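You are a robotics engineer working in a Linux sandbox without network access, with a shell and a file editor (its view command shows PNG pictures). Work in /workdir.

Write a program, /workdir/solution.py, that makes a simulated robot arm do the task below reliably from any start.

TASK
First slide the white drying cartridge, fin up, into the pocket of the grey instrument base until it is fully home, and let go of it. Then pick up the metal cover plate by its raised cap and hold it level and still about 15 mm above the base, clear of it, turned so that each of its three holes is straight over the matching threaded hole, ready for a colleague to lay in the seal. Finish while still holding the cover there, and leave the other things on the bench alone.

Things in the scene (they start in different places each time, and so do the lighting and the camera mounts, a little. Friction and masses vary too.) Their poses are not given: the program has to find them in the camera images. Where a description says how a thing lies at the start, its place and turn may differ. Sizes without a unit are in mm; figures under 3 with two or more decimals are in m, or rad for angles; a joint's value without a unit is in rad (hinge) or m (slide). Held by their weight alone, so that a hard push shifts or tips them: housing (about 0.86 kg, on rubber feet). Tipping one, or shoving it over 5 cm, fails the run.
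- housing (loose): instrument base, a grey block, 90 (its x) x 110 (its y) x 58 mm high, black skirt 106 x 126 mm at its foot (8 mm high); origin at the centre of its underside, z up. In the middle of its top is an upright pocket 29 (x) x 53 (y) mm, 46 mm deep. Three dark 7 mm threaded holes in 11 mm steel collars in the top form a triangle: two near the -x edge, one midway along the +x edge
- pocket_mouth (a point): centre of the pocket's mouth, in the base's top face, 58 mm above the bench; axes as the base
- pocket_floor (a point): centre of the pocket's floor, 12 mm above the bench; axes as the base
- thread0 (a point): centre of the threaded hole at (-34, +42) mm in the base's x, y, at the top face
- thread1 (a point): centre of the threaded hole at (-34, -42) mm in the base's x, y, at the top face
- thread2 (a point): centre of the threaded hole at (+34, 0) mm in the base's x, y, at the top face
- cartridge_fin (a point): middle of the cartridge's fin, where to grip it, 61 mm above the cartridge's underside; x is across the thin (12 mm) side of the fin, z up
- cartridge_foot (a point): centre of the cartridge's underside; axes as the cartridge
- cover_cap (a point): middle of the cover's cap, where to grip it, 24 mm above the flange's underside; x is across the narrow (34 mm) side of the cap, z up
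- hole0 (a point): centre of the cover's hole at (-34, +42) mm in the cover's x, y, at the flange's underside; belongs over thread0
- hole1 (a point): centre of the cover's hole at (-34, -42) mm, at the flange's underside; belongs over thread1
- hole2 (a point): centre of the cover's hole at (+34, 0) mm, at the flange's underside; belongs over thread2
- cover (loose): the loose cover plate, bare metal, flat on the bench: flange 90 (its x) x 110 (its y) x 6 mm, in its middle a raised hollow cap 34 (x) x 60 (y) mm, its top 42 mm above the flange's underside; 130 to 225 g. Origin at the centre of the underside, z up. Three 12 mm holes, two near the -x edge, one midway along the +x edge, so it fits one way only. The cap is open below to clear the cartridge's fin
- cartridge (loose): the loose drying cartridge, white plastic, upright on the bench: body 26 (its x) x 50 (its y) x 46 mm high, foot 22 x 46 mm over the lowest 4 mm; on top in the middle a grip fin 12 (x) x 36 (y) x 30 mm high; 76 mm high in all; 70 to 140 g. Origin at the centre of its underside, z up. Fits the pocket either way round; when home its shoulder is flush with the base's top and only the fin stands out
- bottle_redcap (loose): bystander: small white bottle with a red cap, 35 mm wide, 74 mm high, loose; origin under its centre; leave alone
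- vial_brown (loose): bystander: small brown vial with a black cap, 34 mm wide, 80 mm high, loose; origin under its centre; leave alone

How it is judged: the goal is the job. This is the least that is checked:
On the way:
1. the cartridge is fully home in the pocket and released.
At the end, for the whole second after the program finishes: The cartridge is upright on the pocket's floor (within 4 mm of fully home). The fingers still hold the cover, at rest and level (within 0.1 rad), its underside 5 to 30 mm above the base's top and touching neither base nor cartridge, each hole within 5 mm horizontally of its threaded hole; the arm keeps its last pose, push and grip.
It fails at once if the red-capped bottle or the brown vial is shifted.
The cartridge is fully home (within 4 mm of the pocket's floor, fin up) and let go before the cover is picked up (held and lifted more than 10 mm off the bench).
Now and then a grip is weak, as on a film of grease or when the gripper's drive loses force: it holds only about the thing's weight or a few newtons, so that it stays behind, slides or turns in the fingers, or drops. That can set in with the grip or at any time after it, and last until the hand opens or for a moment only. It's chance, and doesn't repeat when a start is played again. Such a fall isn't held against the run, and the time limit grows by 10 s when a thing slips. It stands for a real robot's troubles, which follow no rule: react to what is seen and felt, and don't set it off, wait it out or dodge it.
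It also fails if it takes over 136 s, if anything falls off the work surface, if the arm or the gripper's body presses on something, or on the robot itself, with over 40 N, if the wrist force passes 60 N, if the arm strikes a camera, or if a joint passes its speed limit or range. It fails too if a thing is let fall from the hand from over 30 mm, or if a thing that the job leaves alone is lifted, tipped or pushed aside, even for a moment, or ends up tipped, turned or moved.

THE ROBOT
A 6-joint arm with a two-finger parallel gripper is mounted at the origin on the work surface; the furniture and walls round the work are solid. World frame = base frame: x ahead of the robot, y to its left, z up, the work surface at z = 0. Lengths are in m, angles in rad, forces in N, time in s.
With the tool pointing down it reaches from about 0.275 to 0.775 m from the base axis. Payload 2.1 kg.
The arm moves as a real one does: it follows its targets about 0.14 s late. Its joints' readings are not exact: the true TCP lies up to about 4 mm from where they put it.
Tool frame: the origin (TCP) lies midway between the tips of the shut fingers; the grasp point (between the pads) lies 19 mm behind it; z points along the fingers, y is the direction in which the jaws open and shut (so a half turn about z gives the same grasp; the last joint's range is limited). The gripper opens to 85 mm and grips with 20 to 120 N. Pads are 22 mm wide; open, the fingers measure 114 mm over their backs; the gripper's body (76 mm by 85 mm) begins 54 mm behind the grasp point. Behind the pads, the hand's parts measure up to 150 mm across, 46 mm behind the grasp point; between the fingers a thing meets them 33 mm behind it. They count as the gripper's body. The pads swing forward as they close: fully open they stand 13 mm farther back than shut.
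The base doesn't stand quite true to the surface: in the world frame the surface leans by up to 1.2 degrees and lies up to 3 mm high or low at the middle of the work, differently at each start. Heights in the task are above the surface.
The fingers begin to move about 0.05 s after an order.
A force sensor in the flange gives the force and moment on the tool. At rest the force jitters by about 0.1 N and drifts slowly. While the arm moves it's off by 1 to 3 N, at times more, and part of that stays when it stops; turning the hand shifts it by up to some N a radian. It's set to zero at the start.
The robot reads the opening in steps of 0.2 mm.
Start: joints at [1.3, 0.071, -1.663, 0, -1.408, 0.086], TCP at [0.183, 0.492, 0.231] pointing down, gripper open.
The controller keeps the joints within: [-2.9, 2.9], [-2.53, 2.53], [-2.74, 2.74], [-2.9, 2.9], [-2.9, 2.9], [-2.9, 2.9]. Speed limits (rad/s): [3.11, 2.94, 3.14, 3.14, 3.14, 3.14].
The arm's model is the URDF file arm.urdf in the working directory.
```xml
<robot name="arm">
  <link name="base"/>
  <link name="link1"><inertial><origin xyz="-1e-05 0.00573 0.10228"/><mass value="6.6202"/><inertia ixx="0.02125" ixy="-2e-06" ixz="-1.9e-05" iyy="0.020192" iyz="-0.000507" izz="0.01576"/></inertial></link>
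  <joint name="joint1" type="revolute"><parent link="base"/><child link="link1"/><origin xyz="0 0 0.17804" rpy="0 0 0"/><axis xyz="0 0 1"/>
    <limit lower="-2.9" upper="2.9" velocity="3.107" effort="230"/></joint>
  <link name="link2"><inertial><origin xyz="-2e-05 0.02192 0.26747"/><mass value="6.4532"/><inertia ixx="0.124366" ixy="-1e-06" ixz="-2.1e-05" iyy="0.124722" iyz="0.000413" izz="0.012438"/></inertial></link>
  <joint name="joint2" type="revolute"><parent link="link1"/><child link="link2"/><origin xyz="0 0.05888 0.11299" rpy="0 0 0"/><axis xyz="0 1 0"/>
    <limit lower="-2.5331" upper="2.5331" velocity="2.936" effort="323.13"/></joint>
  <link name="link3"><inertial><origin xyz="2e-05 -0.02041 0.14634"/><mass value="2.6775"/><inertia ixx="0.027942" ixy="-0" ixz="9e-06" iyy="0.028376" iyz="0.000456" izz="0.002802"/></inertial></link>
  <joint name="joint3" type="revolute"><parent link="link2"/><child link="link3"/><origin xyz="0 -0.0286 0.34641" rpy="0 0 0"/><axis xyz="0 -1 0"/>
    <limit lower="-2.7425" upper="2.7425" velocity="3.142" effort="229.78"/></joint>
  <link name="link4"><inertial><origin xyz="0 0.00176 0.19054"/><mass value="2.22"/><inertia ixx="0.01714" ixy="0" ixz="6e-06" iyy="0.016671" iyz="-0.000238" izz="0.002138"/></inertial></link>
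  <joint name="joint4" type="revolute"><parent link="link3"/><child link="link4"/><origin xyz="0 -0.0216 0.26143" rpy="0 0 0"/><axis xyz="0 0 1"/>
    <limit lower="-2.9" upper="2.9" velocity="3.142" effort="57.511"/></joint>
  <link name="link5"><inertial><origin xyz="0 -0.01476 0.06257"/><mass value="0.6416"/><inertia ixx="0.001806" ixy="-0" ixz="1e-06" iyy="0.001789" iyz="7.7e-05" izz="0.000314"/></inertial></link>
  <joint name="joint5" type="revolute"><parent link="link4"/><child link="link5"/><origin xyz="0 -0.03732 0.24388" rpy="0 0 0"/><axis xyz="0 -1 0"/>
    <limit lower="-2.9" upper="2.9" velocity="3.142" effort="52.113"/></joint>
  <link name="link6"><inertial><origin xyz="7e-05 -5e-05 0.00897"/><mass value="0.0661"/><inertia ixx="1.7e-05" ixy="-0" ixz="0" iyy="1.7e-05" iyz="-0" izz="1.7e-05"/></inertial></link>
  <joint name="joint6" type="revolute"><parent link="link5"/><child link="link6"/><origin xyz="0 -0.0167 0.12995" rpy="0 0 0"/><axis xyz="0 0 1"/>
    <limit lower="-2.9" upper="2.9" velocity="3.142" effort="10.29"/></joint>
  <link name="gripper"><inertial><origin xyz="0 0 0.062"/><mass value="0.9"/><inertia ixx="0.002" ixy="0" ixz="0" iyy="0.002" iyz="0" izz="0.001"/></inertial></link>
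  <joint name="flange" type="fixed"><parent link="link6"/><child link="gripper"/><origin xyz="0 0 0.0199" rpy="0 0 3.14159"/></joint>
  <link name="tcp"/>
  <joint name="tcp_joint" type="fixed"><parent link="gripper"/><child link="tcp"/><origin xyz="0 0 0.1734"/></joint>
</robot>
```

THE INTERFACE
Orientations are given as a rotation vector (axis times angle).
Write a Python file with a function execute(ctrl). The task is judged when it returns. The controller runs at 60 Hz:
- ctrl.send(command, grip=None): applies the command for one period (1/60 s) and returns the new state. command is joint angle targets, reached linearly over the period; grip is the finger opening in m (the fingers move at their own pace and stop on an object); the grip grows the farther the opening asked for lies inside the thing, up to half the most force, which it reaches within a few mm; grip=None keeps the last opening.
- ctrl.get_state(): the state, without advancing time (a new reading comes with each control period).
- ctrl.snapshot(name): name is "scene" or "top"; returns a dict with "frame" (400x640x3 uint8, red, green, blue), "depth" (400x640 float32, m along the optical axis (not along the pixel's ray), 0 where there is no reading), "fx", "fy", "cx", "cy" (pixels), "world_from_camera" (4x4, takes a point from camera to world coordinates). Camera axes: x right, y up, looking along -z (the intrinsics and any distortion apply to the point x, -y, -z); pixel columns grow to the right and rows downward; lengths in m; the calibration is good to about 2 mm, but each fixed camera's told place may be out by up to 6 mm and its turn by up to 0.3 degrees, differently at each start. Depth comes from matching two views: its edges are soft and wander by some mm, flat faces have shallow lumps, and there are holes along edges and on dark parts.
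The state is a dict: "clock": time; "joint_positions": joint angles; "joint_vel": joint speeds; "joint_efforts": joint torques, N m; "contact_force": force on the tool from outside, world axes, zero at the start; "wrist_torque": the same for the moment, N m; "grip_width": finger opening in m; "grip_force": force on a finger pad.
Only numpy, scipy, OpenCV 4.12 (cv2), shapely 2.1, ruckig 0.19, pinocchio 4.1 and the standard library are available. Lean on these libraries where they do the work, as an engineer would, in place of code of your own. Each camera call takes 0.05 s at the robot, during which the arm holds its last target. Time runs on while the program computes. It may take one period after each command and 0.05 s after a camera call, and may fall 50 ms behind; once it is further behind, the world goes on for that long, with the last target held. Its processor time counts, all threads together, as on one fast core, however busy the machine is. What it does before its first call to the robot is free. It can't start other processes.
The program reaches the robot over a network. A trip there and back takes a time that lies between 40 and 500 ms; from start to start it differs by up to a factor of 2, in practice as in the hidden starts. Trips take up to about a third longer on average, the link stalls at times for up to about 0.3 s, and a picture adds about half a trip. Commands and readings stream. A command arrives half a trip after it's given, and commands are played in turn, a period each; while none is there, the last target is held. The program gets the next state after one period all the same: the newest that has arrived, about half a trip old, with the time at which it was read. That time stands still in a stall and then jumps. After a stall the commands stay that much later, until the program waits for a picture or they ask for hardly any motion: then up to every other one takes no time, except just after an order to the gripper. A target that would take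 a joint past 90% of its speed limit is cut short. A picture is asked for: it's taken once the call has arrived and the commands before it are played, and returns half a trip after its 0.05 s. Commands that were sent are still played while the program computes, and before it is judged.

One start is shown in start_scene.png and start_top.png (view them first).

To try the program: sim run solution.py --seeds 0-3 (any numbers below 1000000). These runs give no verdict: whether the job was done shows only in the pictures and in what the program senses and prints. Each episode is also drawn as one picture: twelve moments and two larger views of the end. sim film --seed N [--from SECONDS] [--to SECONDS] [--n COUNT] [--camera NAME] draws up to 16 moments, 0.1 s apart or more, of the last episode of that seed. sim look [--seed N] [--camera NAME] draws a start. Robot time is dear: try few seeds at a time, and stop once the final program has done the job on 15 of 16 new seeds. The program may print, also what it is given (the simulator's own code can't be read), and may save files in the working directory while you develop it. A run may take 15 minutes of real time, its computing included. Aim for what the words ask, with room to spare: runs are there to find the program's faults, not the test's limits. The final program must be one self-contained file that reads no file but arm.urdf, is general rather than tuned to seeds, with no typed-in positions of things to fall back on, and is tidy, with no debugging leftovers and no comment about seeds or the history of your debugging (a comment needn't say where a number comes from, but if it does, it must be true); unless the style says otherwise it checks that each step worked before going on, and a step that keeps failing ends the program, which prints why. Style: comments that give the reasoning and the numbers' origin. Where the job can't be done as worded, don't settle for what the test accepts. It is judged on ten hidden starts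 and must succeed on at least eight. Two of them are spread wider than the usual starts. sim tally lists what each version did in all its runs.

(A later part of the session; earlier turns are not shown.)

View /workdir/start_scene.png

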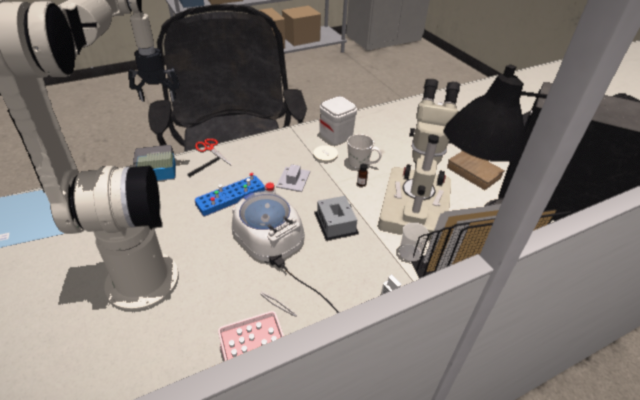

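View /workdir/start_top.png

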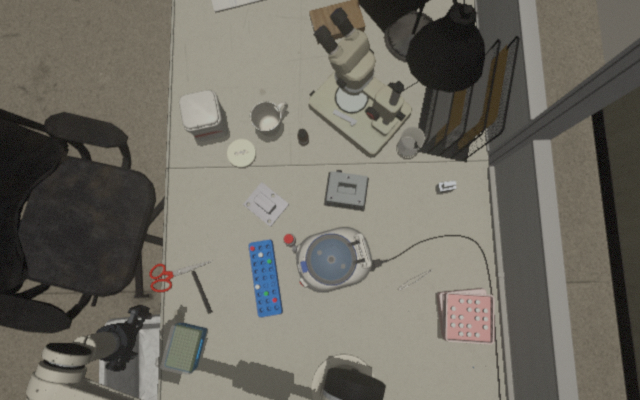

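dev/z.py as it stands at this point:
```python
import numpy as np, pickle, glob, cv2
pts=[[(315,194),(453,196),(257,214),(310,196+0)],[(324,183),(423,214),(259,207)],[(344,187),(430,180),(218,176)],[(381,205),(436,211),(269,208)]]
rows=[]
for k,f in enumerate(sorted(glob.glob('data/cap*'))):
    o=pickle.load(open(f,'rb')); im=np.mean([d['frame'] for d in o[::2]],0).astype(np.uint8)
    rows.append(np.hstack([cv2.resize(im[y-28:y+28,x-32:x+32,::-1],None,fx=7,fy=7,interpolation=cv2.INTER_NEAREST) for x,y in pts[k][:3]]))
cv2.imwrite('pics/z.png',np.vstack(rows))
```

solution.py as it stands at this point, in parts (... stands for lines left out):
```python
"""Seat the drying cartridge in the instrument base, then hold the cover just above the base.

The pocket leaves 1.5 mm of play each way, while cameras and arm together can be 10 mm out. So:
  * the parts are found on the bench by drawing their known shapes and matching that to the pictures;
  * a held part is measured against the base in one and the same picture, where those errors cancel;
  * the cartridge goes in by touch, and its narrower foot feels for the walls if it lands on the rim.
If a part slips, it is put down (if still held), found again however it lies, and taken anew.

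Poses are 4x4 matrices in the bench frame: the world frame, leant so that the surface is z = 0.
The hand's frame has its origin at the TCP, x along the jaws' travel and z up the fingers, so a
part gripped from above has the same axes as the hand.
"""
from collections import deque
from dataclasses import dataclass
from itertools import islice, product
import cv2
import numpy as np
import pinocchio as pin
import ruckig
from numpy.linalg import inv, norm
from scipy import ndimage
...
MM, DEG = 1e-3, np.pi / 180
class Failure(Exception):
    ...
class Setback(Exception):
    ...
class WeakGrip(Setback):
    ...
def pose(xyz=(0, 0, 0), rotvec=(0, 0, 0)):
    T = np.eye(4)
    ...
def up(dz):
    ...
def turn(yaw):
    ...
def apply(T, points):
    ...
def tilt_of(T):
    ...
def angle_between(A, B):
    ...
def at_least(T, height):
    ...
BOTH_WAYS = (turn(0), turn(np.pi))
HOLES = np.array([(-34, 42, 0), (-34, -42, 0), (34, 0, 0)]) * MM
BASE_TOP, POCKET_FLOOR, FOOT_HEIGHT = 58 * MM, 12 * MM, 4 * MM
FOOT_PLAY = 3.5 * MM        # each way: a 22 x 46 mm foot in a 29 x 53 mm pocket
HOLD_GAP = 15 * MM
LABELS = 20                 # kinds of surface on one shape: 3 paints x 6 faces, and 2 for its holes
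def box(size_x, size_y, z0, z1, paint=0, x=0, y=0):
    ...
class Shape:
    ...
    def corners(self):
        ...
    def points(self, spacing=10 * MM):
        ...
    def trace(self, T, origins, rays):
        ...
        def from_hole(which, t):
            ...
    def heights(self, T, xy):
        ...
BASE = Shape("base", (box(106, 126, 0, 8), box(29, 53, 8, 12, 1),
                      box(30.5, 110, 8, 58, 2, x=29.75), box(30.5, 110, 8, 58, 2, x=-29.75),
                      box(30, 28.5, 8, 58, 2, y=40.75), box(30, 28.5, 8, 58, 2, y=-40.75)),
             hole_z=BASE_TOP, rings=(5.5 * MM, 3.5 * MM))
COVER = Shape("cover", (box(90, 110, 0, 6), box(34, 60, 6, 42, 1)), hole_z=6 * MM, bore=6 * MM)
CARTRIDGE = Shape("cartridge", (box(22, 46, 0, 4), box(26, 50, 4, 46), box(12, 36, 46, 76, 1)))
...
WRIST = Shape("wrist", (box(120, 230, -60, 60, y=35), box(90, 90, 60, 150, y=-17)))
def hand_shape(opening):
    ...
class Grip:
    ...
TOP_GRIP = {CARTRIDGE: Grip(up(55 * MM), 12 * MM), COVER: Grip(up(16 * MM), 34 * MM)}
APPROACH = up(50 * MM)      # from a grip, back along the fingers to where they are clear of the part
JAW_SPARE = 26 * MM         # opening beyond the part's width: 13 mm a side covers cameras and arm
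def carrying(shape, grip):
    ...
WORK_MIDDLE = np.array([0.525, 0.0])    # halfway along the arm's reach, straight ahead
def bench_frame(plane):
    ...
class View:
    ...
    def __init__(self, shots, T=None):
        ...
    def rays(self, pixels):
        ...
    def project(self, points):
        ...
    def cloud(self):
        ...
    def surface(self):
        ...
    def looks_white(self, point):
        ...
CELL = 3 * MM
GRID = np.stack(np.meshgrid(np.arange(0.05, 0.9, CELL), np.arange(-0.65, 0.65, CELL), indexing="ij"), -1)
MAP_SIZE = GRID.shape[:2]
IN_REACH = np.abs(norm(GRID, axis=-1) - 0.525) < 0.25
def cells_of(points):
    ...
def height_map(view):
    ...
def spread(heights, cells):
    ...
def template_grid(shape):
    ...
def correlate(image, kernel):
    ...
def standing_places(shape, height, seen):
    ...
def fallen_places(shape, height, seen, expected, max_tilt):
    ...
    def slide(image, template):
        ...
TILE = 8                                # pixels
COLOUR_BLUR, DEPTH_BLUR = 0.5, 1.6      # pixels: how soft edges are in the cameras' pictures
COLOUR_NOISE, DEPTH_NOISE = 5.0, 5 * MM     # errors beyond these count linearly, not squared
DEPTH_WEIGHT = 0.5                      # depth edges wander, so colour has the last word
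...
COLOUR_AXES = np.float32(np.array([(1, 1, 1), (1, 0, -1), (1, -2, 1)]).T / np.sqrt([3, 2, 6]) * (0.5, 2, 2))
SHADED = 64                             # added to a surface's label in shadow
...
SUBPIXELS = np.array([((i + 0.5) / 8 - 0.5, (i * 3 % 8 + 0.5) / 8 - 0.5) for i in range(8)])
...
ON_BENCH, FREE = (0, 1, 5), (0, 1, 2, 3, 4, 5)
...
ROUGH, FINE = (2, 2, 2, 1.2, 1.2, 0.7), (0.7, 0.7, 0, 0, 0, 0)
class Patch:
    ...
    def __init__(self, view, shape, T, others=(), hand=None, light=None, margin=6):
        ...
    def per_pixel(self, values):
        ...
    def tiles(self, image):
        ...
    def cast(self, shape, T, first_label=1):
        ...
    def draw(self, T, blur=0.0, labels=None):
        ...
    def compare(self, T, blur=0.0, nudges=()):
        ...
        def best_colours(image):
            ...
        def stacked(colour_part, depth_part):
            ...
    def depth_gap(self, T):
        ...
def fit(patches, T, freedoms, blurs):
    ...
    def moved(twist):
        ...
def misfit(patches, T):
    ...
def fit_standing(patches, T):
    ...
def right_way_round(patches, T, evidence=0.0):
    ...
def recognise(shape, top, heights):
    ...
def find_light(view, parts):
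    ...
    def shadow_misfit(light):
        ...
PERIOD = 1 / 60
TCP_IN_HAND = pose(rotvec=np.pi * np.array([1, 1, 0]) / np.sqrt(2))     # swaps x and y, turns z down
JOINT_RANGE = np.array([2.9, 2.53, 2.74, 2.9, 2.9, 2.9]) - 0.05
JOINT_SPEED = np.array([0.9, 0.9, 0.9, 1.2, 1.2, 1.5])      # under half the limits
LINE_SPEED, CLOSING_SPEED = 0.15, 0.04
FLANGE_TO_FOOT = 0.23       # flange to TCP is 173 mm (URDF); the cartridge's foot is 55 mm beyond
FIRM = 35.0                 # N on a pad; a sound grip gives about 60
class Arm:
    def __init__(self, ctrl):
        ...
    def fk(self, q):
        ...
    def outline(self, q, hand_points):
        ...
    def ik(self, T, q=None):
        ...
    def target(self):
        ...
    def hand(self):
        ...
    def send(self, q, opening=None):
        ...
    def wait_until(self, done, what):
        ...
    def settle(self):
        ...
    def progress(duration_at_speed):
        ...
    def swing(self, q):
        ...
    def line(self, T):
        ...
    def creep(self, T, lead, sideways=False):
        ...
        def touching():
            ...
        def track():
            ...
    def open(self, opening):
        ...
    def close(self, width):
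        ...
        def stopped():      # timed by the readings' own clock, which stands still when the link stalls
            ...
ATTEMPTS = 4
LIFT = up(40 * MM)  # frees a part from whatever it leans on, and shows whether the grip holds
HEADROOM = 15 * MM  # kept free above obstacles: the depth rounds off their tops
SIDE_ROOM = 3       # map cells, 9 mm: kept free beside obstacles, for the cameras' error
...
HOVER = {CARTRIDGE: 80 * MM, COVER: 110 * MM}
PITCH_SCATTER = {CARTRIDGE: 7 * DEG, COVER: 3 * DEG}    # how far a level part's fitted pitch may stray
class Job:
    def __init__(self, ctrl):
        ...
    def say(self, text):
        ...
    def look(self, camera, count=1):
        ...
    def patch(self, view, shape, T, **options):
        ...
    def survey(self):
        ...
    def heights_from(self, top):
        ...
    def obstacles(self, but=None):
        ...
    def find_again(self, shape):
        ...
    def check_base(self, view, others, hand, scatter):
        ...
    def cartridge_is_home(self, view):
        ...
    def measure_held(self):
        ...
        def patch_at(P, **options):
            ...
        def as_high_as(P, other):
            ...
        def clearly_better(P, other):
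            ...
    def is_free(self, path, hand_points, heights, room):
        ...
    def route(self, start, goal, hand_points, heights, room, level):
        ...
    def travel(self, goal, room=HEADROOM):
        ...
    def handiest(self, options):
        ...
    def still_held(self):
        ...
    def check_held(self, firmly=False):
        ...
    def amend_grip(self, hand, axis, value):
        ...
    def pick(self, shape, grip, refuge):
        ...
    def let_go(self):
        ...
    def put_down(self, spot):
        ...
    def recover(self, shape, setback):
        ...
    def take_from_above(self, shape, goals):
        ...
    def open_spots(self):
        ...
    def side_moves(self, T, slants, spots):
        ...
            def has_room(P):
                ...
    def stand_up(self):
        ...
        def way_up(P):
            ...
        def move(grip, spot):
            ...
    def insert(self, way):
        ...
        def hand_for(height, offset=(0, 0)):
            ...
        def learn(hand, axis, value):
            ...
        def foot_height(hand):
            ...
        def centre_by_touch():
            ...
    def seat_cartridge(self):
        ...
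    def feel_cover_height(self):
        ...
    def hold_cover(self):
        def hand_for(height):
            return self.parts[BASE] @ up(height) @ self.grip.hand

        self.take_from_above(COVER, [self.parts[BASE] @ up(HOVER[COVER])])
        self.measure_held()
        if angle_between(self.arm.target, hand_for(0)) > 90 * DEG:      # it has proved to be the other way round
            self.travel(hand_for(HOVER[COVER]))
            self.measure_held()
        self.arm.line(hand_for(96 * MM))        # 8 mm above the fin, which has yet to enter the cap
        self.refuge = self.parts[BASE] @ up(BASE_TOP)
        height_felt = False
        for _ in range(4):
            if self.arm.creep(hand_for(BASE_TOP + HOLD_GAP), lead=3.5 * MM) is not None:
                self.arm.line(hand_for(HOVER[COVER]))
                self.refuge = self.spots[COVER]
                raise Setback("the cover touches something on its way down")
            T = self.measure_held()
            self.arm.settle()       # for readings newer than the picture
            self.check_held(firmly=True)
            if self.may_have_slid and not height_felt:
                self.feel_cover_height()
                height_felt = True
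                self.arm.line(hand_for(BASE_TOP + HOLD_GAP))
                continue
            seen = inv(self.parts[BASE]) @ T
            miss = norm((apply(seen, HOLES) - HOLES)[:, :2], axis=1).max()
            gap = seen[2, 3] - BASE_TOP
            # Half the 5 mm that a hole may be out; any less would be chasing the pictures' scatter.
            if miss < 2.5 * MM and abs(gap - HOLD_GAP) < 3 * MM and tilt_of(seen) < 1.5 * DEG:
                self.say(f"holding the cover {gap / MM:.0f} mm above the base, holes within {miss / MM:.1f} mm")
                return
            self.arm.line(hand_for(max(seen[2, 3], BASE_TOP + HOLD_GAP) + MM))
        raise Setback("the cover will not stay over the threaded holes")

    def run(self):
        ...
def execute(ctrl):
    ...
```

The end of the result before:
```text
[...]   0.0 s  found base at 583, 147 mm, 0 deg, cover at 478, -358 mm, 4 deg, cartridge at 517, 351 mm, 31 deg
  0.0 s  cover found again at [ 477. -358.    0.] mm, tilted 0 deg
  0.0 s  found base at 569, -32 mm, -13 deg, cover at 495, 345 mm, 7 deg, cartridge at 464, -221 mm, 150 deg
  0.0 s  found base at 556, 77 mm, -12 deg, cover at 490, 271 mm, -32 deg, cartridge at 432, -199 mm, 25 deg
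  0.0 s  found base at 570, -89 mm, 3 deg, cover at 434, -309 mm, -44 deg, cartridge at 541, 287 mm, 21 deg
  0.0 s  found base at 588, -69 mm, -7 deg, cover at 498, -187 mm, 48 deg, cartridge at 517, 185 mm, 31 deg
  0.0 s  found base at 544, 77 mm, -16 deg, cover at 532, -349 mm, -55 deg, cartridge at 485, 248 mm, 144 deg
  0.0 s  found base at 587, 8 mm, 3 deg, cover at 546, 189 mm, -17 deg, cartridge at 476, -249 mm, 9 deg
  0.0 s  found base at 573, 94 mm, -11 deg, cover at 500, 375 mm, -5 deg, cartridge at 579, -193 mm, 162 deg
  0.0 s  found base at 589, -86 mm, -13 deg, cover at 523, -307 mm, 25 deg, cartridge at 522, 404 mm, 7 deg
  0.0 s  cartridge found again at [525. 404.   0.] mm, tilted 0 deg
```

```bash
cd /workdir; sim run solution.py --seeds 300-307 | grep -v drawn
```

```text
seed 300: ran (56.06 s, 9.07 s of it while the program computed)
  peaks (forces smoothed over 0.04 s; joint_speed as a share of its limit): {'wrist_N': 27.0, 'joint_speed': 0.46}
  printed:
      0.0 s  found base at 540, 121 mm, -10 deg, cover at 550, -357 mm, 15 deg, cartridge at 504, 397 mm, 7 deg
     12.3 s  holding the cartridge
     15.0 s  cartridge seen [-0.5  2.1  0. ] mm and 0.0 deg from where expected
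     29.7 s  stopped with the foot -0.5 mm above the pocket's floor
     32.6 s  the cartridge is home and let go
     40.0 s  holding the cover
     43.4 s  cover seen [-2.2 -1.4  0. ] mm and 0.0 deg from where expected
     51.9 s  cover seen [ 0.  -1.3 -0. ] mm and 0.0 deg from where expected
     54.3 s  holding the cover 15 mm above the base, holes within 1.3 mm
seed 301: ran (71.33 s, 10.7 s of it while the program computed)
  peaks (forces smoothed over 0.04 s; joint_speed as a share of its limit): {'wrist_N': 15.43, 'joint_speed': 0.46}
  printed:
      0.0 s  found base at 581, -15 mm, 17 deg, cover at 458, -172 mm, -31 deg, cartridge at 449, 322 mm, 11 deg
     12.2 s  holding the cartridge
     15.3 s  cartridge seen [-3.8  0.4 -0. ] mm and 0.0 deg from where expected
     32.9 s  stopped with the foot -1.1 mm above the pocket's floor
     36.1 s  the cartridge is home and let go
     43.5 s  holding the cover
     46.5 s  cover seen [-2.9 -1.1 -0. ] mm and 0.0 deg from where expected
     56.2 s  cover seen [-0.1 -0.9  0. ] mm and 0.0 deg from where expected
     65.3 s  the cover hangs 1.6 mm lower than thought
     66.8 s  cover seen [1.6 1.8 0. ] mm and 0.0 deg from where expected
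     69.5 s  holding the cover 15 mm above the base, holes within 2.4 mm
seed 302: ran (53.95 s, 10.28 s of it while the program computed)
  peaks (forces smoothed over 0.04 s; joint_speed as a share of its limit): {'wrist_N': 21.66, 'joint_speed': 0.45}
  printed:
      0.0 s  found base at 585, 68 mm, 3 deg, cover at 472, 276 mm, 17 deg, cartridge at 576, -264 mm, 27 deg
     13.6 s  holding the cartridge
     16.4 s  cartridge seen [ 1.4 -1.   0. ] mm and 0.0 deg from where expected
     29.5 s  stopped with the foot 0.8 mm above the pocket's floor
     32.3 s  the cartridge is home and let go
     39.2 s  holding the cover
     42.0 s  cover seen [ 2.5 -0.1  0. ] mm and 0.0 deg from where expected
     49.9 s  cover seen [-0.   1.3 -0. ] mm and 0.0 deg from where expected
     52.3 s  holding the cover 15 mm above the base, holes within 1.3 mm
seed 303: ran (65.92 s, 13.39 s of it while the program computed)
  peaks (forces smoothed over 0.04 s; joint_speed as a share of its limit): {'wrist_N': 21.52, 'joint_speed': 0.46}
  printed:
      0.0 s  found base at 574, -127 mm, -9 deg, cover at 501, -273 mm, 36 deg, cartridge at 567, 226 mm, 149 deg
     13.1 s  holding the cartridge
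     16.0 s  cartridge seen [ 4.4 -1.5 -0. ] mm and 0.0 deg from where expected
     29.8 s  stopped with the foot -0.4 mm above the pocket's floor
     32.7 s  the cartridge is home and let go
     39.7 s  holding the cover
     42.9 s  cover seen [ 4.2  0.6 -0. ] mm and 0.0 deg from where expected
     51.9 s  cover seen [-1.4 -0.1 -0. ] mm and 0.0 deg from where expected
     60.0 s  the cover hangs 0.7 mm lower than thought
     61.2 s  cover seen [ 0.1  0.5 -0. ] mm and 0.0 deg from where expected
     64.2 s  holding the cover 15 mm above the base, holes within 0.4 mm
seed 304: ran (53.44 s, 9.91 s of it while the program computed)
  peaks (forces smoothed over 0.04 s; joint_speed as a share of its limit): {'wrist_N': 21.94, 'joint_speed': 0.47}
  printed:
      0.0 s  found base at 581, 19 mm, 5 deg, cover at 549, 253 mm, -47 deg, cartridge at 428, -273 mm, 128 deg
     13.2 s  holding the cartridge
     16.0 s  cartridge seen [-2.  1. -0.] mm and 0.0 deg from where expected
     28.6 s  stopped with the foot 1.0 mm above the pocket's floor
     31.6 s  the cartridge is home and let go
     38.3 s  holding the cover
     41.5 s  cover seen [-0.5  3.1  0. ] mm and 0.0 deg from where expected
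     49.4 s  cover seen [-0.3 -0.4 -0. ] mm and 0.0 deg from where expected
     51.8 s  holding the cover 15 mm above the base, holes within 0.6 mm
seed 305: ran (82.53 s, 13.03 s of it while the program computed)
  peaks (forces smoothed over 0.04 s; joint_speed as a share of its limit): {'wrist_N': 24.11, 'joint_speed': 0.4}
  printed:
      0.0 s  found base at 571, -52 mm, 1 deg, cover at 451, -286 mm, 11 deg, cartridge at 396, 388 mm, -7 deg
     13.9 s  holding the cartridge
     17.4 s  cartridge seen [-5.1  0.2  0. ] mm and 0.0 deg from where expected
     25.1 s  touched with the foot -5.4 mm above the rim
     41.6 s  stopped with the foot 2.9 mm above the pocket's floor
     44.9 s  the base has moved by 1.9 mm
     44.9 s  the cartridge is home and let go
     52.7 s  holding the cover
     55.8 s  cover seen [-3.5 -1.4  0. ] mm and 0.0 deg from where expected
     66.1 s  cover seen [-0.5 -0.8 -0. ] mm and 0.0 deg from where expected
     76.3 s  the cover hangs 0.3 mm lower than thought
     77.8 s  cover seen [-0.1 -0.1  0. ] mm and 0.0 deg from where expected
     80.7 s  holding the cover 15 mm above the base, holes within 0.3 mm
seed 306: ran (57.68 s, 9.99 s of it while the program computed)
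  peaks (forces smoothed over 0.04 s; joint_speed as a share of its limit): {'wrist_N': 26.12, 'joint_speed': 0.46}
  printed:
      0.0 s  found base at 547, 75 mm, 15 deg, cover at 569, -216 mm, -19 deg, cartridge at 454, 444 mm, 56 deg
     13.1 s  holding the cartridge
     16.0 s  cartridge seen [ 0.6 -0.4  0. ] mm and 0.0 deg from where expected
     31.1 s  stopped with the foot -0.5 mm above the pocket's floor
     34.1 s  the cartridge is home and let go
     41.3 s  holding the cover
     44.5 s  cover seen [ 0.5  0.9 -0. ] mm and 0.0 deg from where expected
     53.3 s  cover seen [-0.2 -0.6 -0. ] mm and 0.0 deg from where expected
     55.9 s  holding the cover 15 mm above the base, holes within 0.7 mm
seed 307: ran (75.37 s, 14.11 s of it while the program computed)
  peaks (forces smoothed over 0.04 s; joint_speed as a share of its limit): {'wrist_N': 26.98, 'joint_speed': 0.46}
  printed:
      0.0 s  found base at 522, 141 mm, 16 deg, cover at 414, -284 mm, 11 deg, cartridge at 520, 311 mm, 18 deg
     13.2 s  holding the cartridge
     15.8 s  cartridge seen [-1.8 -2.2  0. ] mm and 0.0 deg from where expected
     29.2 s  stopped with the foot 0.6 mm above the pocket's floor
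     32.2 s  the cartridge is home and let go
     39.4 s  holding the cover
     42.5 s  attempt 1: the cover is not between the fingers
     46.9 s  cover found again at [ 410. -280.    0.] mm, tilted 0 deg
     59.6 s  holding the cover
     63.1 s  cover seen [ 0.2  1.2 -0. ] mm and 0.0 deg from where expected
     71.3 s  cover seen [-0.8 -1.2 -0. ] mm and 0.0 deg from where expected
     73.7 s  holding the cover 15 mm above the base, holes within 1.5 mm
8 run
```

```bash
cd /workdir; python - <<'E'
s=open('solution.py').read()
def rep(a,b,n=1):
    global s
    assert s.count(a)==n,a
    s=s.replace(a,b)
rep("        height_felt = False\n","        height_felt, allowed = False, 1.5 * MM\n")
rep("""            # Half the 5 mm that a hole may be out; any less would be chasing the pictures' scatter.
            if miss < 2.5 * MM and""","""            if miss < allowed and""")
rep("""            self.arm.line(hand_for(max(seen[2, 3], BASE_TOP + HOLD_GAP) + MM))
""","""            self.arm.line(hand_for(max(seen[2, 3], BASE_TOP + HOLD_GAP) + MM))
            # After one correction, what remains below half the 5 mm that a hole may be out is the pictures' scatter.
            allowed = 2.5 * MM
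""")
rep("""If a part slips, it is put""","""If a part slips badly, it is put""")
rep("""touch, and its narrower foot feels for the walls if it lands on the rim.
""","""touch, and its narrower foot feels for the walls if it lands on the rim;
  * if the cover may have slid in the fingers, a light touch on the base tells its height.
""")
open('solution.py','w').write(s)
E
awk 'length>120' solution.py; sed -n 1,16p solution.py; sed -n '/def feel_cover_height/,$p' solution.py; sim run solution.py --seeds 400-407 | grep -v "drawn\|holding the c[a-z]*$\|printed"
```

```text
"""Seat the drying cartridge in the instrument base, then hold the cover just above the base.

The pocket leaves 1.5 mm of play each way, while cameras and arm together can be 10 mm out. So:
  * the parts are found on the bench by drawing their known shapes and matching that to the pictures;
  * a held part is measured against the base in one and the same picture, where those errors cancel;
  * the cartridge goes in by touch, and its narrower foot feels for the walls if it lands on the rim;
  * if the cover may have slid in the fingers, a light touch on the base tells its height.
If a part slips badly, it is put down (if still held), found again however it lies, and taken anew.

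Poses are 4x4 matrices in the bench frame: the world frame, leant so that the surface is z = 0.
The hand's frame has its origin at the TCP, x along the jaws' travel and z up the fingers, so a
part gripped from above has the same axes as the hand.
"""
from collections import deque
from dataclasses import dataclass
from itertools import islice, product
    def feel_cover_height(self):
        """Touch the base lightly with the cover: each mm of unknown slide would put the holes a mm out."""
        base = self.parts[BASE]
        touched = self.arm.creep(base @ up(BASE_TOP - 6 * MM) @ self.grip.hand, lead=2 * MM)
        self.check_held()
        if touched is None:
            raise Setback("the cover is not felt to meet the base")
        self.say(f"the cover hangs {((touched @ inv(self.grip.hand))[2, 3] - BASE_TOP) / MM:.1f} mm lower than thought")
        self.amend_grip(inv(base) @ touched, 2, BASE_TOP)

    def hold_cover(self):
        def hand_for(height):
            return self.parts[BASE] @ up(height) @ self.grip.hand

        self.take_from_above(COVER, [self.parts[BASE] @ up(HOVER[COVER])])
        self.measure_held()
        if angle_between(self.arm.target, hand_for(0)) > 90 * DEG:      # it has proved to be the other way round
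            self.travel(hand_for(HOVER[COVER]))
            self.measure_held()
        self.arm.line(hand_for(96 * MM))        # 8 mm above the fin, which has yet to enter the cap
        self.refuge = self.parts[BASE] @ up(BASE_TOP)
        height_felt, allowed = False, 1.5 * MM
        for _ in range(4):
            if self.arm.creep(hand_for(BASE_TOP + HOLD_GAP), lead=3.5 * MM) is not None:
                self.arm.line(hand_for(HOVER[COVER]))
                self.refuge = self.spots[COVER]
                raise Setback("the cover touches something on its way down")
            T = self.measure_held()
            self.arm.settle()       # for readings newer than the picture
            self.check_held(firmly=True)
            if self.may_have_slid and not height_felt:
                self.feel_cover_height()
                height_felt = True
                self.arm.line(hand_for(BASE_TOP + HOLD_GAP))
                continue
            seen = inv(self.parts[BASE]) @ T
            miss = norm((apply(seen, HOLES) - HOLES)[:, :2], axis=1).max()
            gap = seen[2, 3] - BASE_TOP
            if miss < allowed and abs(gap - HOLD_GAP) < 3 * MM and tilt_of(seen) < 1.5 * DEG:
                self.say(f"holding the cover {gap / MM:.0f} mm above the base, holes within {miss / MM:.1f} mm")
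                return
            self.arm.line(hand_for(max(seen[2, 3], BASE_TOP + HOLD_GAP) + MM))
            # After one correction, what remains below half the 5 mm that a hole may be out is the pictures' scatter.
            allowed = 2.5 * MM
        raise Setback("the cover will not stay over the threaded holes")

    def run(self):
        self.survey()
        for shape, step in ((CARTRIDGE, self.seat_cartridge), (COVER, self.hold_cover)):
            setback = None
            for attempt in range(1, ATTEMPTS + 1):
                try:
                    if setback:
                        self.recover(shape, setback)
                    step()
                    break
                except Setback as error:
                    setback = error
                    self.say(f"attempt {attempt}: {setback}")
            else:
                raise Failure(f"{ATTEMPTS} attempts with the {shape.name} have failed")


def execute(ctrl):
    job = Job(ctrl)
    try:
        job.run()
    except Failure as failure:
        job.say(f"stopped: {failure}")
seed 400: ran (58.37 s, 9.15 s of it while the program computed)
  peaks (forces smoothed over 0.04 s; joint_speed as a share of its limit): {'wrist_N': 25.62, 'joint_speed': 0.31}
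      0.0 s  found base at 576, 60 mm, -5 deg, cover at 485, 271 mm, -10 deg, cartridge at 447, -382 mm, 145 deg
     17.3 s  cartridge seen [ 0.2 -1.   0. ] mm and 0.0 deg from where expected
     32.5 s  stopped with the foot 0.8 mm above the pocket's floor
     35.6 s  the cartridge is home and let go
     45.5 s  cover seen [ 0.6 -0.2  0. ] mm and 0.0 deg from where expected
     54.3 s  cover seen [ 0.8  1.2 -0. ] mm and 0.0 deg from where expected
     56.6 s  holding the cover 15 mm above the base, holes within 1.4 mm
seed 401: ran (52.0 s, 10.23 s of it while the program computed)
  peaks (forces smoothed over 0.04 s; joint_speed as a share of its limit): {'wrist_N': 23.72, 'joint_speed': 0.42}
      0.0 s  found base at 536, 60 mm, 14 deg, cover at 565, 219 mm, 5 deg, cartridge at 401, -272 mm, 34 deg
     16.0 s  cartridge seen [-5.3 -2.   0. ] mm and 0.0 deg from where expected
     28.4 s  stopped with the foot 1.0 mm above the pocket's floor
     31.0 s  the cartridge is home and let go
     40.0 s  cover seen [-4.3 -0.6  0. ] mm and 0.0 deg from where expected
     48.0 s  cover seen [-0.4  0.1 -0. ] mm and 0.0 deg from where expected
     50.4 s  holding the cover 15 mm above the base, holes within 0.4 mm
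seed 402: ran (74.75 s, 11.44 s of it while the program computed)
  peaks (forces smoothed over 0.04 s; joint_speed as a share of its limit): {'wrist_N': 24.03, 'joint_speed': 0.46}
      0.0 s  found base at 590, 44 mm, -8 deg, cover at 420, -336 mm, 5 deg, cartridge at 570, 309 mm, 27 deg
     15.5 s  cartridge seen [-0.9 -2.6  0. ] mm and 0.0 deg from where expected
     22.0 s  touched with the foot -4.8 mm above the rim
     40.1 s  stopped with the foot 0.5 mm above the pocket's floor
     43.0 s  the cartridge is home and let go
     53.6 s  cover seen [-3.4 -1.8  0. ] mm and 0.0 deg from where expected
     61.7 s  cover seen [-0.6  0.2  0. ] mm and 0.0 deg from where expected
     69.4 s  the cover hangs 1.7 mm lower than thought
     70.7 s  cover seen [ 0.9  1.1 -0. ] mm and 0.0 deg from where expected
     73.1 s  holding the cover 15 mm above the base, holes within 1.2 mm
seed 403: ran (65.57 s, 11.68 s of it while the program computed)
  peaks (forces smoothed over 0.04 s; joint_speed as a share of its limit): {'wrist_N': 26.75, 'joint_speed': 0.29}
      0.0 s  found base at 510, 124 mm, 15 deg, cover at 527, 293 mm, 39 deg, cartridge at 511, -351 mm, -6 deg
     18.7 s  cartridge seen [-2. -0. -0.] mm and 0.0 deg from where expected
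     34.1 s  stopped with the foot 0.5 mm above the pocket's floor
     37.3 s  the cartridge is home and let go
     47.4 s  cover seen [-0.7  0.8  0. ] mm and 0.0 deg from where expected
     56.4 s  cover seen [-1.1 -1.1 -0. ] mm and 0.0 deg from where expected
     61.1 s  cover seen [-0.1 -0.1  0. ] mm and 0.0 deg from where expected
     63.8 s  holding the cover 15 mm above the base, holes within 0.1 mm
seed 404: ran (63.14 s, 10.98 s of it while the program computed)
  peaks (forces smoothed over 0.04 s; joint_speed as a share of its limit): {'wrist_N': 21.86, 'joint_speed': 0.44}
      0.0 s  found base at 576, -113 mm, 2 deg, cover at 462, 352 mm, 3 deg, cartridge at 442, -324 mm, 22 deg
     17.9 s  cartridge seen [-1. -1. -0.] mm and 0.0 deg from where expected
     33.6 s  stopped with the foot 0.6 mm above the pocket's floor
     36.8 s  the cartridge is home and let go
     48.3 s  cover seen [-1.  -0.4 -0. ] mm and 0.0 deg from where expected
     58.3 s  cover seen [-0.1  0.3  0. ] mm and 0.0 deg from where expected
     61.2 s  holding the cover 15 mm above the base, holes within 0.3 mm
seed 405: ran (64.3 s, 9.58 s of it while the program computed)
  peaks (forces smoothed over 0.04 s; joint_speed as a share of its limit): {'wrist_N': 28.33, 'joint_speed': 0.45}
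      0.0 s  found base at 520, 72 mm, 15 deg, cover at 549, 376 mm, 26 deg, cartridge at 519, -232 mm, 52 deg
     18.4 s  cartridge seen [-2.2 -5.4  0. ] mm and 0.0 deg from where expected
     35.6 s  stopped with the foot 0.8 mm above the pocket's floor
     39.0 s  the cartridge is home and let go
     49.8 s  cover seen [-1.5 -0.5 -0. ] mm and 0.0 deg from where expected
     59.8 s  cover seen [-0.3  0.3 -0. ] mm and 0.0 deg from where expected
     62.4 s  holding the cover 15 mm above the base, holes within 0.5 mm
seed 406: ran (56.45 s, 9.67 s of it while the program computed)
  peaks (forces smoothed over 0.04 s; joint_speed as a share of its limit): {'wrist_N': 21.57, 'joint_speed': 0.29}
      0.0 s  found base at 585, -22 mm, -0 deg, cover at 511, 287 mm, 43 deg, cartridge at 608, -287 mm, 156 deg
     16.3 s  cartridge seen [ 1.2 -2.6 -0. ] mm and 0.0 deg from where expected
     30.6 s  stopped with the foot 0.0 mm above the pocket's floor
     33.5 s  the cartridge is home and let go
     43.6 s  cover seen [ 0.8  0.3 -0. ] mm and 0.0 deg from where expected
     52.1 s  cover seen [-0.4  0.3 -0. ] mm and 0.0 deg from where expected
     54.8 s  holding the cover 15 mm above the base, holes within 0.6 mm
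seed 407: ran (61.87 s, 11.04 s of it while the program computed)
  peaks (forces smoothed over 0.04 s; joint_speed as a share of its limit): {'wrist_N': 14.37, 'joint_speed': 0.42}
      0.0 s  found base at 551, -74 mm, 13 deg, cover at 495, 380 mm, -10 deg, cartridge at 476, -239 mm, 15 deg
     17.0 s  cartridge seen [-0.2  1.1 -0. ] mm and 0.0 deg from where expected
     33.2 s  stopped with the foot -5.0 mm above the pocket's floor
     36.6 s  the cartridge is home and let go
     47.6 s  cover seen [0.6 1.2 0. ] mm and 0.0 deg from where expected
     57.0 s  cover seen [-0.6  0.4 -0. ] mm and 0.0 deg from where expected
     60.1 s  holding the cover 15 mm above the base, holes within 0.8 mm
8 run
```

```bash
cd /workdir; sim run solution.py --seeds 408-415 | grep -v "holding the c[a-z]*$\|printed\|where expected"; sim tally | tail -8
python - <<'E'
import cv2,glob,numpy as np
I=[]
for s in range(400,416):
    im=cv2.imread(glob.glob(f'pics/film_*_{s}.png')[0]); c=cv2.resize(im[800:1000,800:1040],None,fx=2,fy=2,interpolation=cv2.INTER_CUBIC); cv2.putText(c,str(s),(5,25),0,.8,(0,255,255),2); I.append(c)
cv2.imwrite('pics/z.png',np.vstack([np.hstack(I[i:i+4]) for i in range(0,16,4)]))
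E
```

View /workdir/pics/z.png

```text
seed 408: ran (66.03 s, 11.53 s of it while the program computed)
  peaks (forces smoothed over 0.04 s; joint_speed as a share of its limit): {'wrist_N': 25.97, 'joint_speed': 0.47}
      0.0 s  found base at 553, -36 mm, -19 deg, cover at 446, -187 mm, 26 deg, cartridge at 563, 196 mm, 159 deg
     30.6 s  stopped with the foot -0.1 mm above the pocket's floor
     33.6 s  the cartridge is home and let go
     60.5 s  the cover hangs 1.2 mm lower than thought
     64.3 s  holding the cover 15 mm above the base, holes within 1.1 mm
seed 409: ran (63.69 s, 11.64 s of it while the program computed)
  peaks (forces smoothed over 0.04 s; joint_speed as a share of its limit): {'wrist_N': 26.39, 'joint_speed': 0.47}
      0.0 s  found base at 559, -94 mm, 15 deg, cover at 556, -348 mm, 46 deg, cartridge at 536, 267 mm, 165 deg
     33.7 s  stopped with the foot 0.6 mm above the pocket's floor
     37.0 s  the cartridge is home and let go
     61.9 s  holding the cover 15 mm above the base, holes within 0.6 mm
seed 410: ran (72.21 s, 9.04 s of it while the program computed)
  peaks (forces smoothed over 0.04 s; joint_speed as a share of its limit): {'wrist_N': 23.59, 'joint_speed': 0.46}
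      0.0 s  found base at 565, 146 mm, -2 deg, cover at 532, 393 mm, 12 deg, cartridge at 621, -199 mm, 31 deg
     14.0 s  attempt 1: the grip on the cartridge is weak
     45.7 s  stopped with the foot -0.4 mm above the pocket's floor
     48.7 s  the cartridge is home and let go
     70.5 s  holding the cover 15 mm above the base, holes within 1.2 mm
seed 411: ran (57.26 s, 10.55 s of it while the program computed)
  peaks (forces smoothed over 0.04 s; joint_speed as a share of its limit): {'wrist_N': 28.82, 'joint_speed': 0.47}
      0.0 s  found base at 533, 29 mm, 10 deg, cover at 556, -294 mm, 42 deg, cartridge at 561, 260 mm, 4 deg
     30.5 s  stopped with the foot 0.6 mm above the pocket's floor
     33.6 s  the cartridge is home and let go
     55.5 s  holding the cover 15 mm above the base, holes within 1.2 mm
seed 412: ran (52.98 s, 9.36 s of it while the program computed)
  peaks (forces smoothed over 0.04 s; joint_speed as a share of its limit): {'wrist_N': 24.89, 'joint_speed': 0.41}
      0.0 s  found base at 545, 90 mm, -16 deg, cover at 555, -231 mm, -46 deg, cartridge at 565, 286 mm, 1 deg
     28.6 s  stopped with the foot 0.3 mm above the pocket's floor
     31.5 s  the cartridge is home and let go
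     51.3 s  holding the cover 15 mm above the base, holes within 1.1 mm
seed 413: ran (54.13 s, 9.42 s of it while the program computed)
  peaks (forces smoothed over 0.04 s; joint_speed as a share of its limit): {'wrist_N': 26.39, 'joint_speed': 0.46}
      0.0 s  found base at 560, 62 mm, -17 deg, cover at 586, -322 mm, -8 deg, cartridge at 523, 360 mm, 7 deg
     11.3 s  the grip is weak; gripping anew
     30.1 s  stopped with the foot 0.6 mm above the pocket's floor
     32.9 s  the cartridge is home and let go
     52.5 s  holding the cover 15 mm above the base, holes within 0.5 mm
seed 414: ran (55.87 s, 9.93 s of it while the program computed)
  peaks (forces smoothed over 0.04 s; joint_speed as a share of its limit): {'wrist_N': 23.84, 'joint_speed': 0.29}
      0.0 s  found base at 594, -31 mm, 0 deg, cover at 581, 368 mm, 10 deg, cartridge at 480, -338 mm, 131 deg
     30.4 s  stopped with the foot 0.9 mm above the pocket's floor
     33.3 s  the cartridge is home and let go
     54.2 s  holding the cover 15 mm above the base, holes within 0.2 mm
seed 415: ran (70.77 s, 13.6 s of it while the program computed)
  peaks (forces smoothed over 0.04 s; joint_speed as a share of its limit): {'wrist_N': 28.35, 'joint_speed': 0.47}
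      0.0 s  found base at 537, 103 mm, 2 deg, cover at 554, -358 mm, 39 deg, cartridge at 468, 306 mm, -6 deg
     20.7 s  touched with the foot -6.8 mm above the rim
     32.8 s  stopped with the foot 2.6 mm above the pocket's floor
     35.7 s  the cartridge is home and let go
     65.5 s  the cover hangs 0.7 mm lower than thought
     69.1 s  holding the cover 15 mm above the base, holes within 1.4 mm
seed 408 drawn, picture: /workdir/pics/film_79_408.png
seed 409 drawn, picture: /workdir/pics/film_79_409.png
seed 410 drawn, picture: /workdir/pics/film_79_410.png
seed 411 drawn, picture: /workdir/pics/film_79_411.png
seed 412 drawn, picture: /workdir/pics/film_79_412.png
seed 413 drawn, picture: /workdir/pics/film_79_413.png
seed 414 drawn, picture: /workdir/pics/film_79_414.png
seed 415 drawn, picture: /workdir/pics/film_79_415.png
8 run
version 10, dev/a.py: 2 runs, on seeds 12,14; peak wrist force 28 N, highest fall 31 mm, largest shift of a thing to be left alone 0 mm
version 11, dev/b.py: 1 runs, on seeds 16; peak wrist force 23 N, highest fall 12 mm, largest shift of a thing to be left alone 0 mm
version 12, dev/w.py: 8 runs, on seeds 100-107; peak wrist force 37 N, highest fall 0 mm, largest shift of a thing to be left alone 0 mm
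version 13, solution.py: 8 runs, on seeds 200-207; peak wrist force 26 N, highest fall 0 mm, largest shift of a thing to be left alone 0 mm
version 14, dev/w.py: 4 runs, on seeds 200,205-207; peak wrist force 32 N, highest fall 1 mm, largest shift of a thing to be left alone 0 mm
version 15, dev/a.py: 4 runs, on seeds 2,201,203-204; peak wrist force 35 N, highest fall 0 mm, largest shift of a thing to be left alone 0 mm
version 16, solution.py: 8 runs, on seeds 300-307; peak wrist force 27 N, highest fall 6 mm, largest shift of a thing to be left alone 0 mm
version 17, solution.py as it stands: 16 runs, on seeds 400-415; peak wrist force 29 N, highest fall 0 mm, largest shift of a thing to be left alone 0 mm
```

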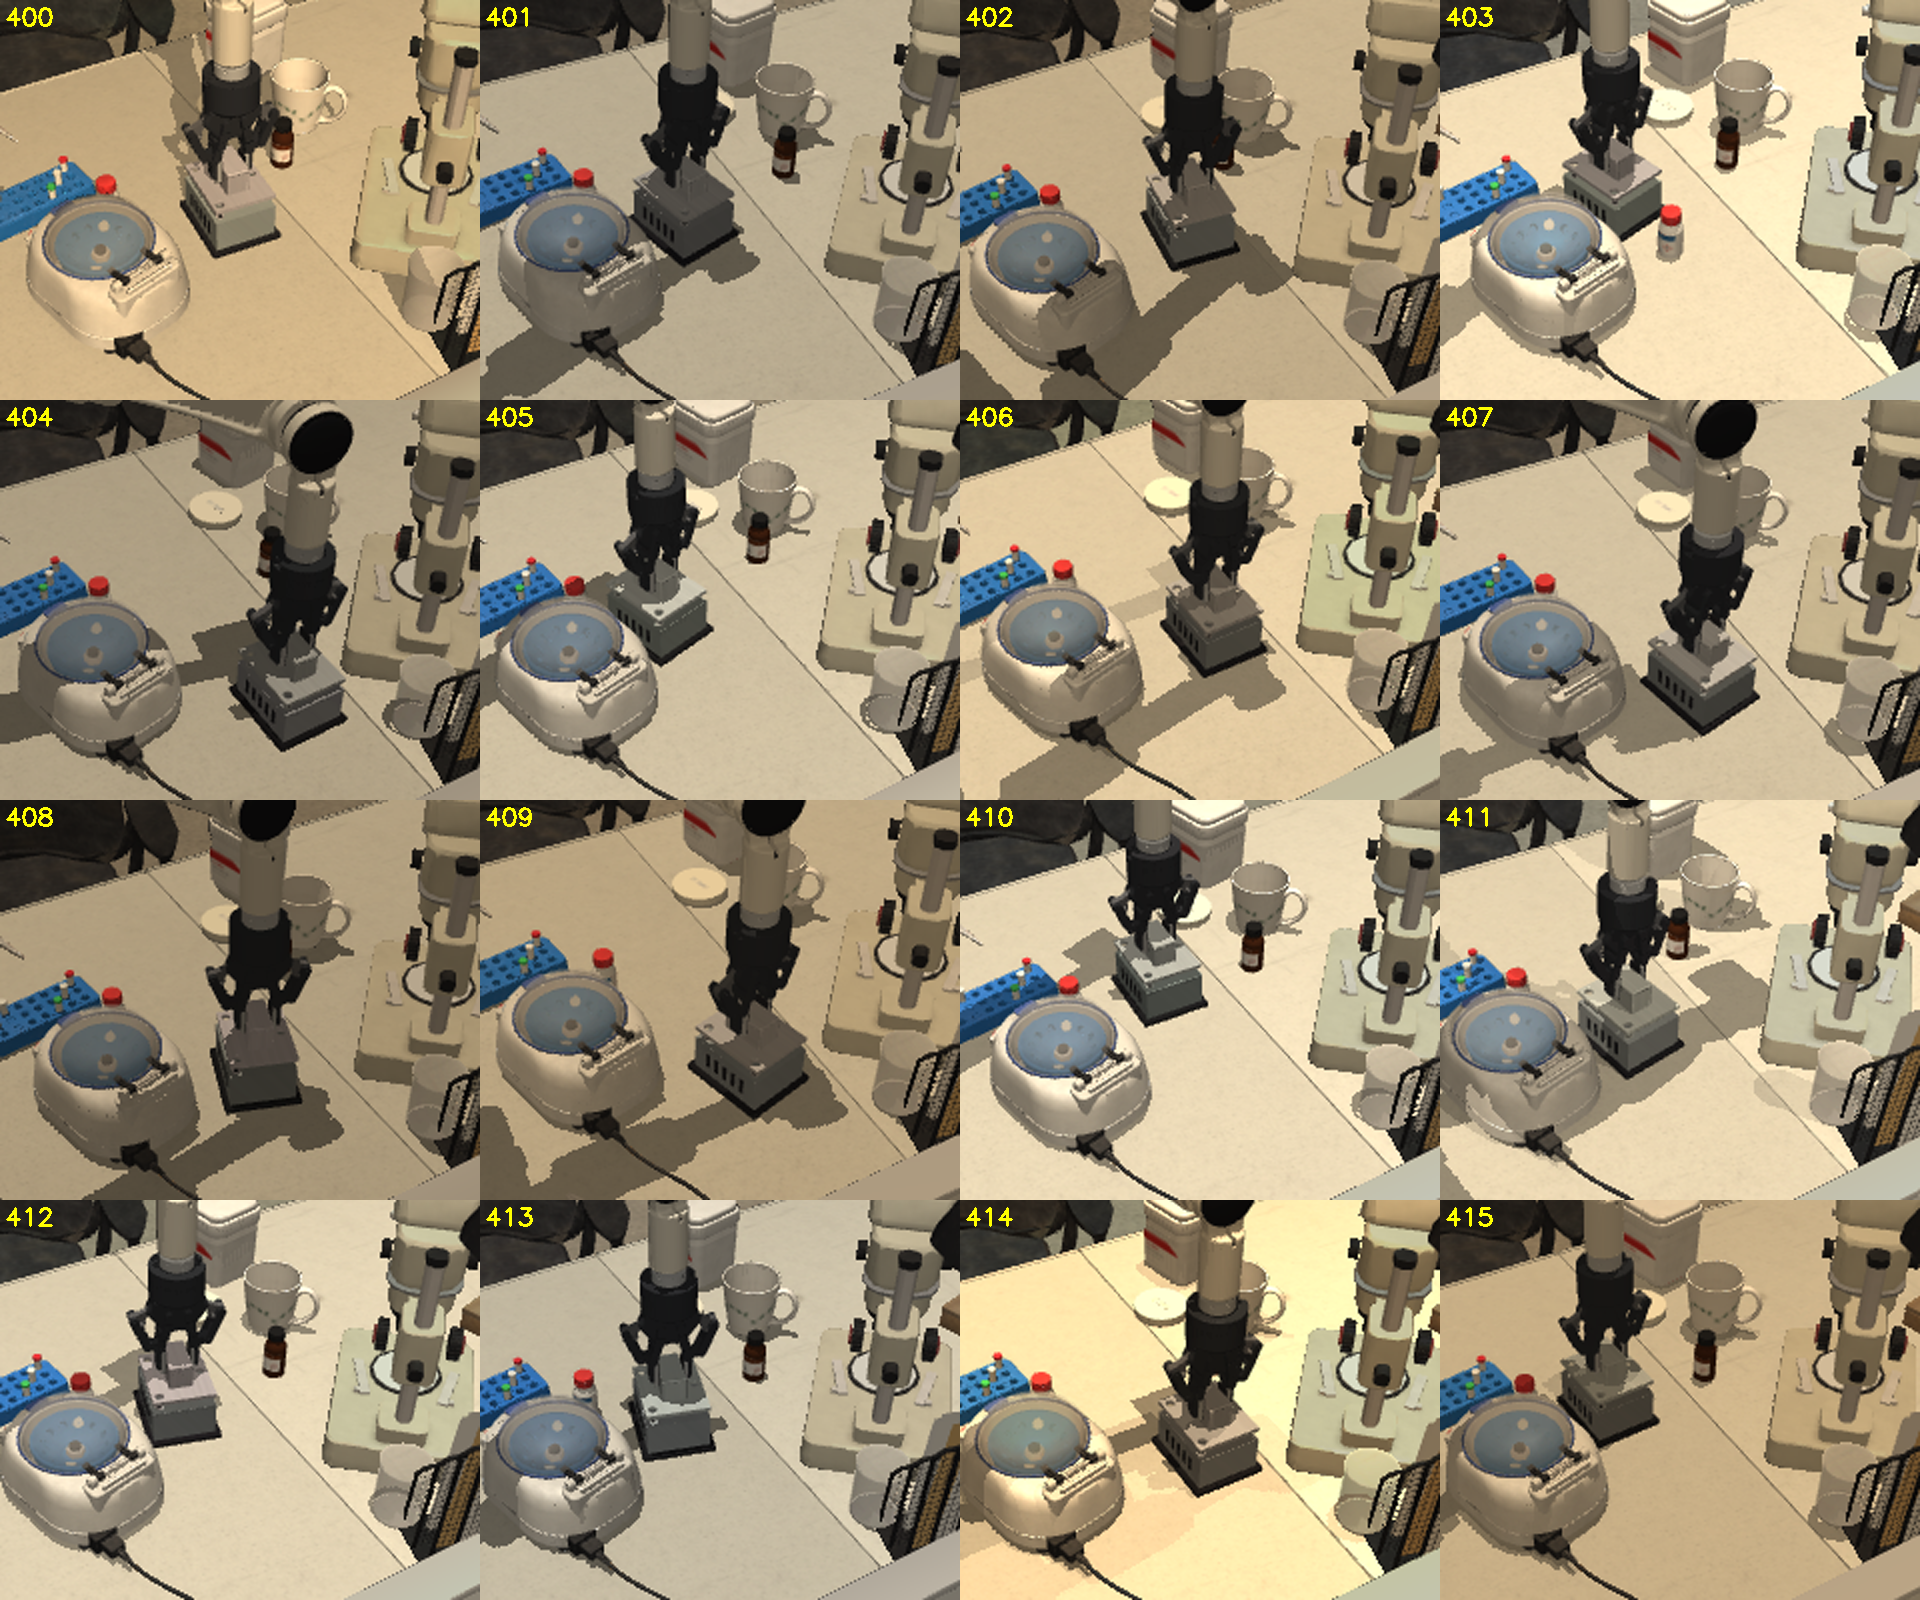

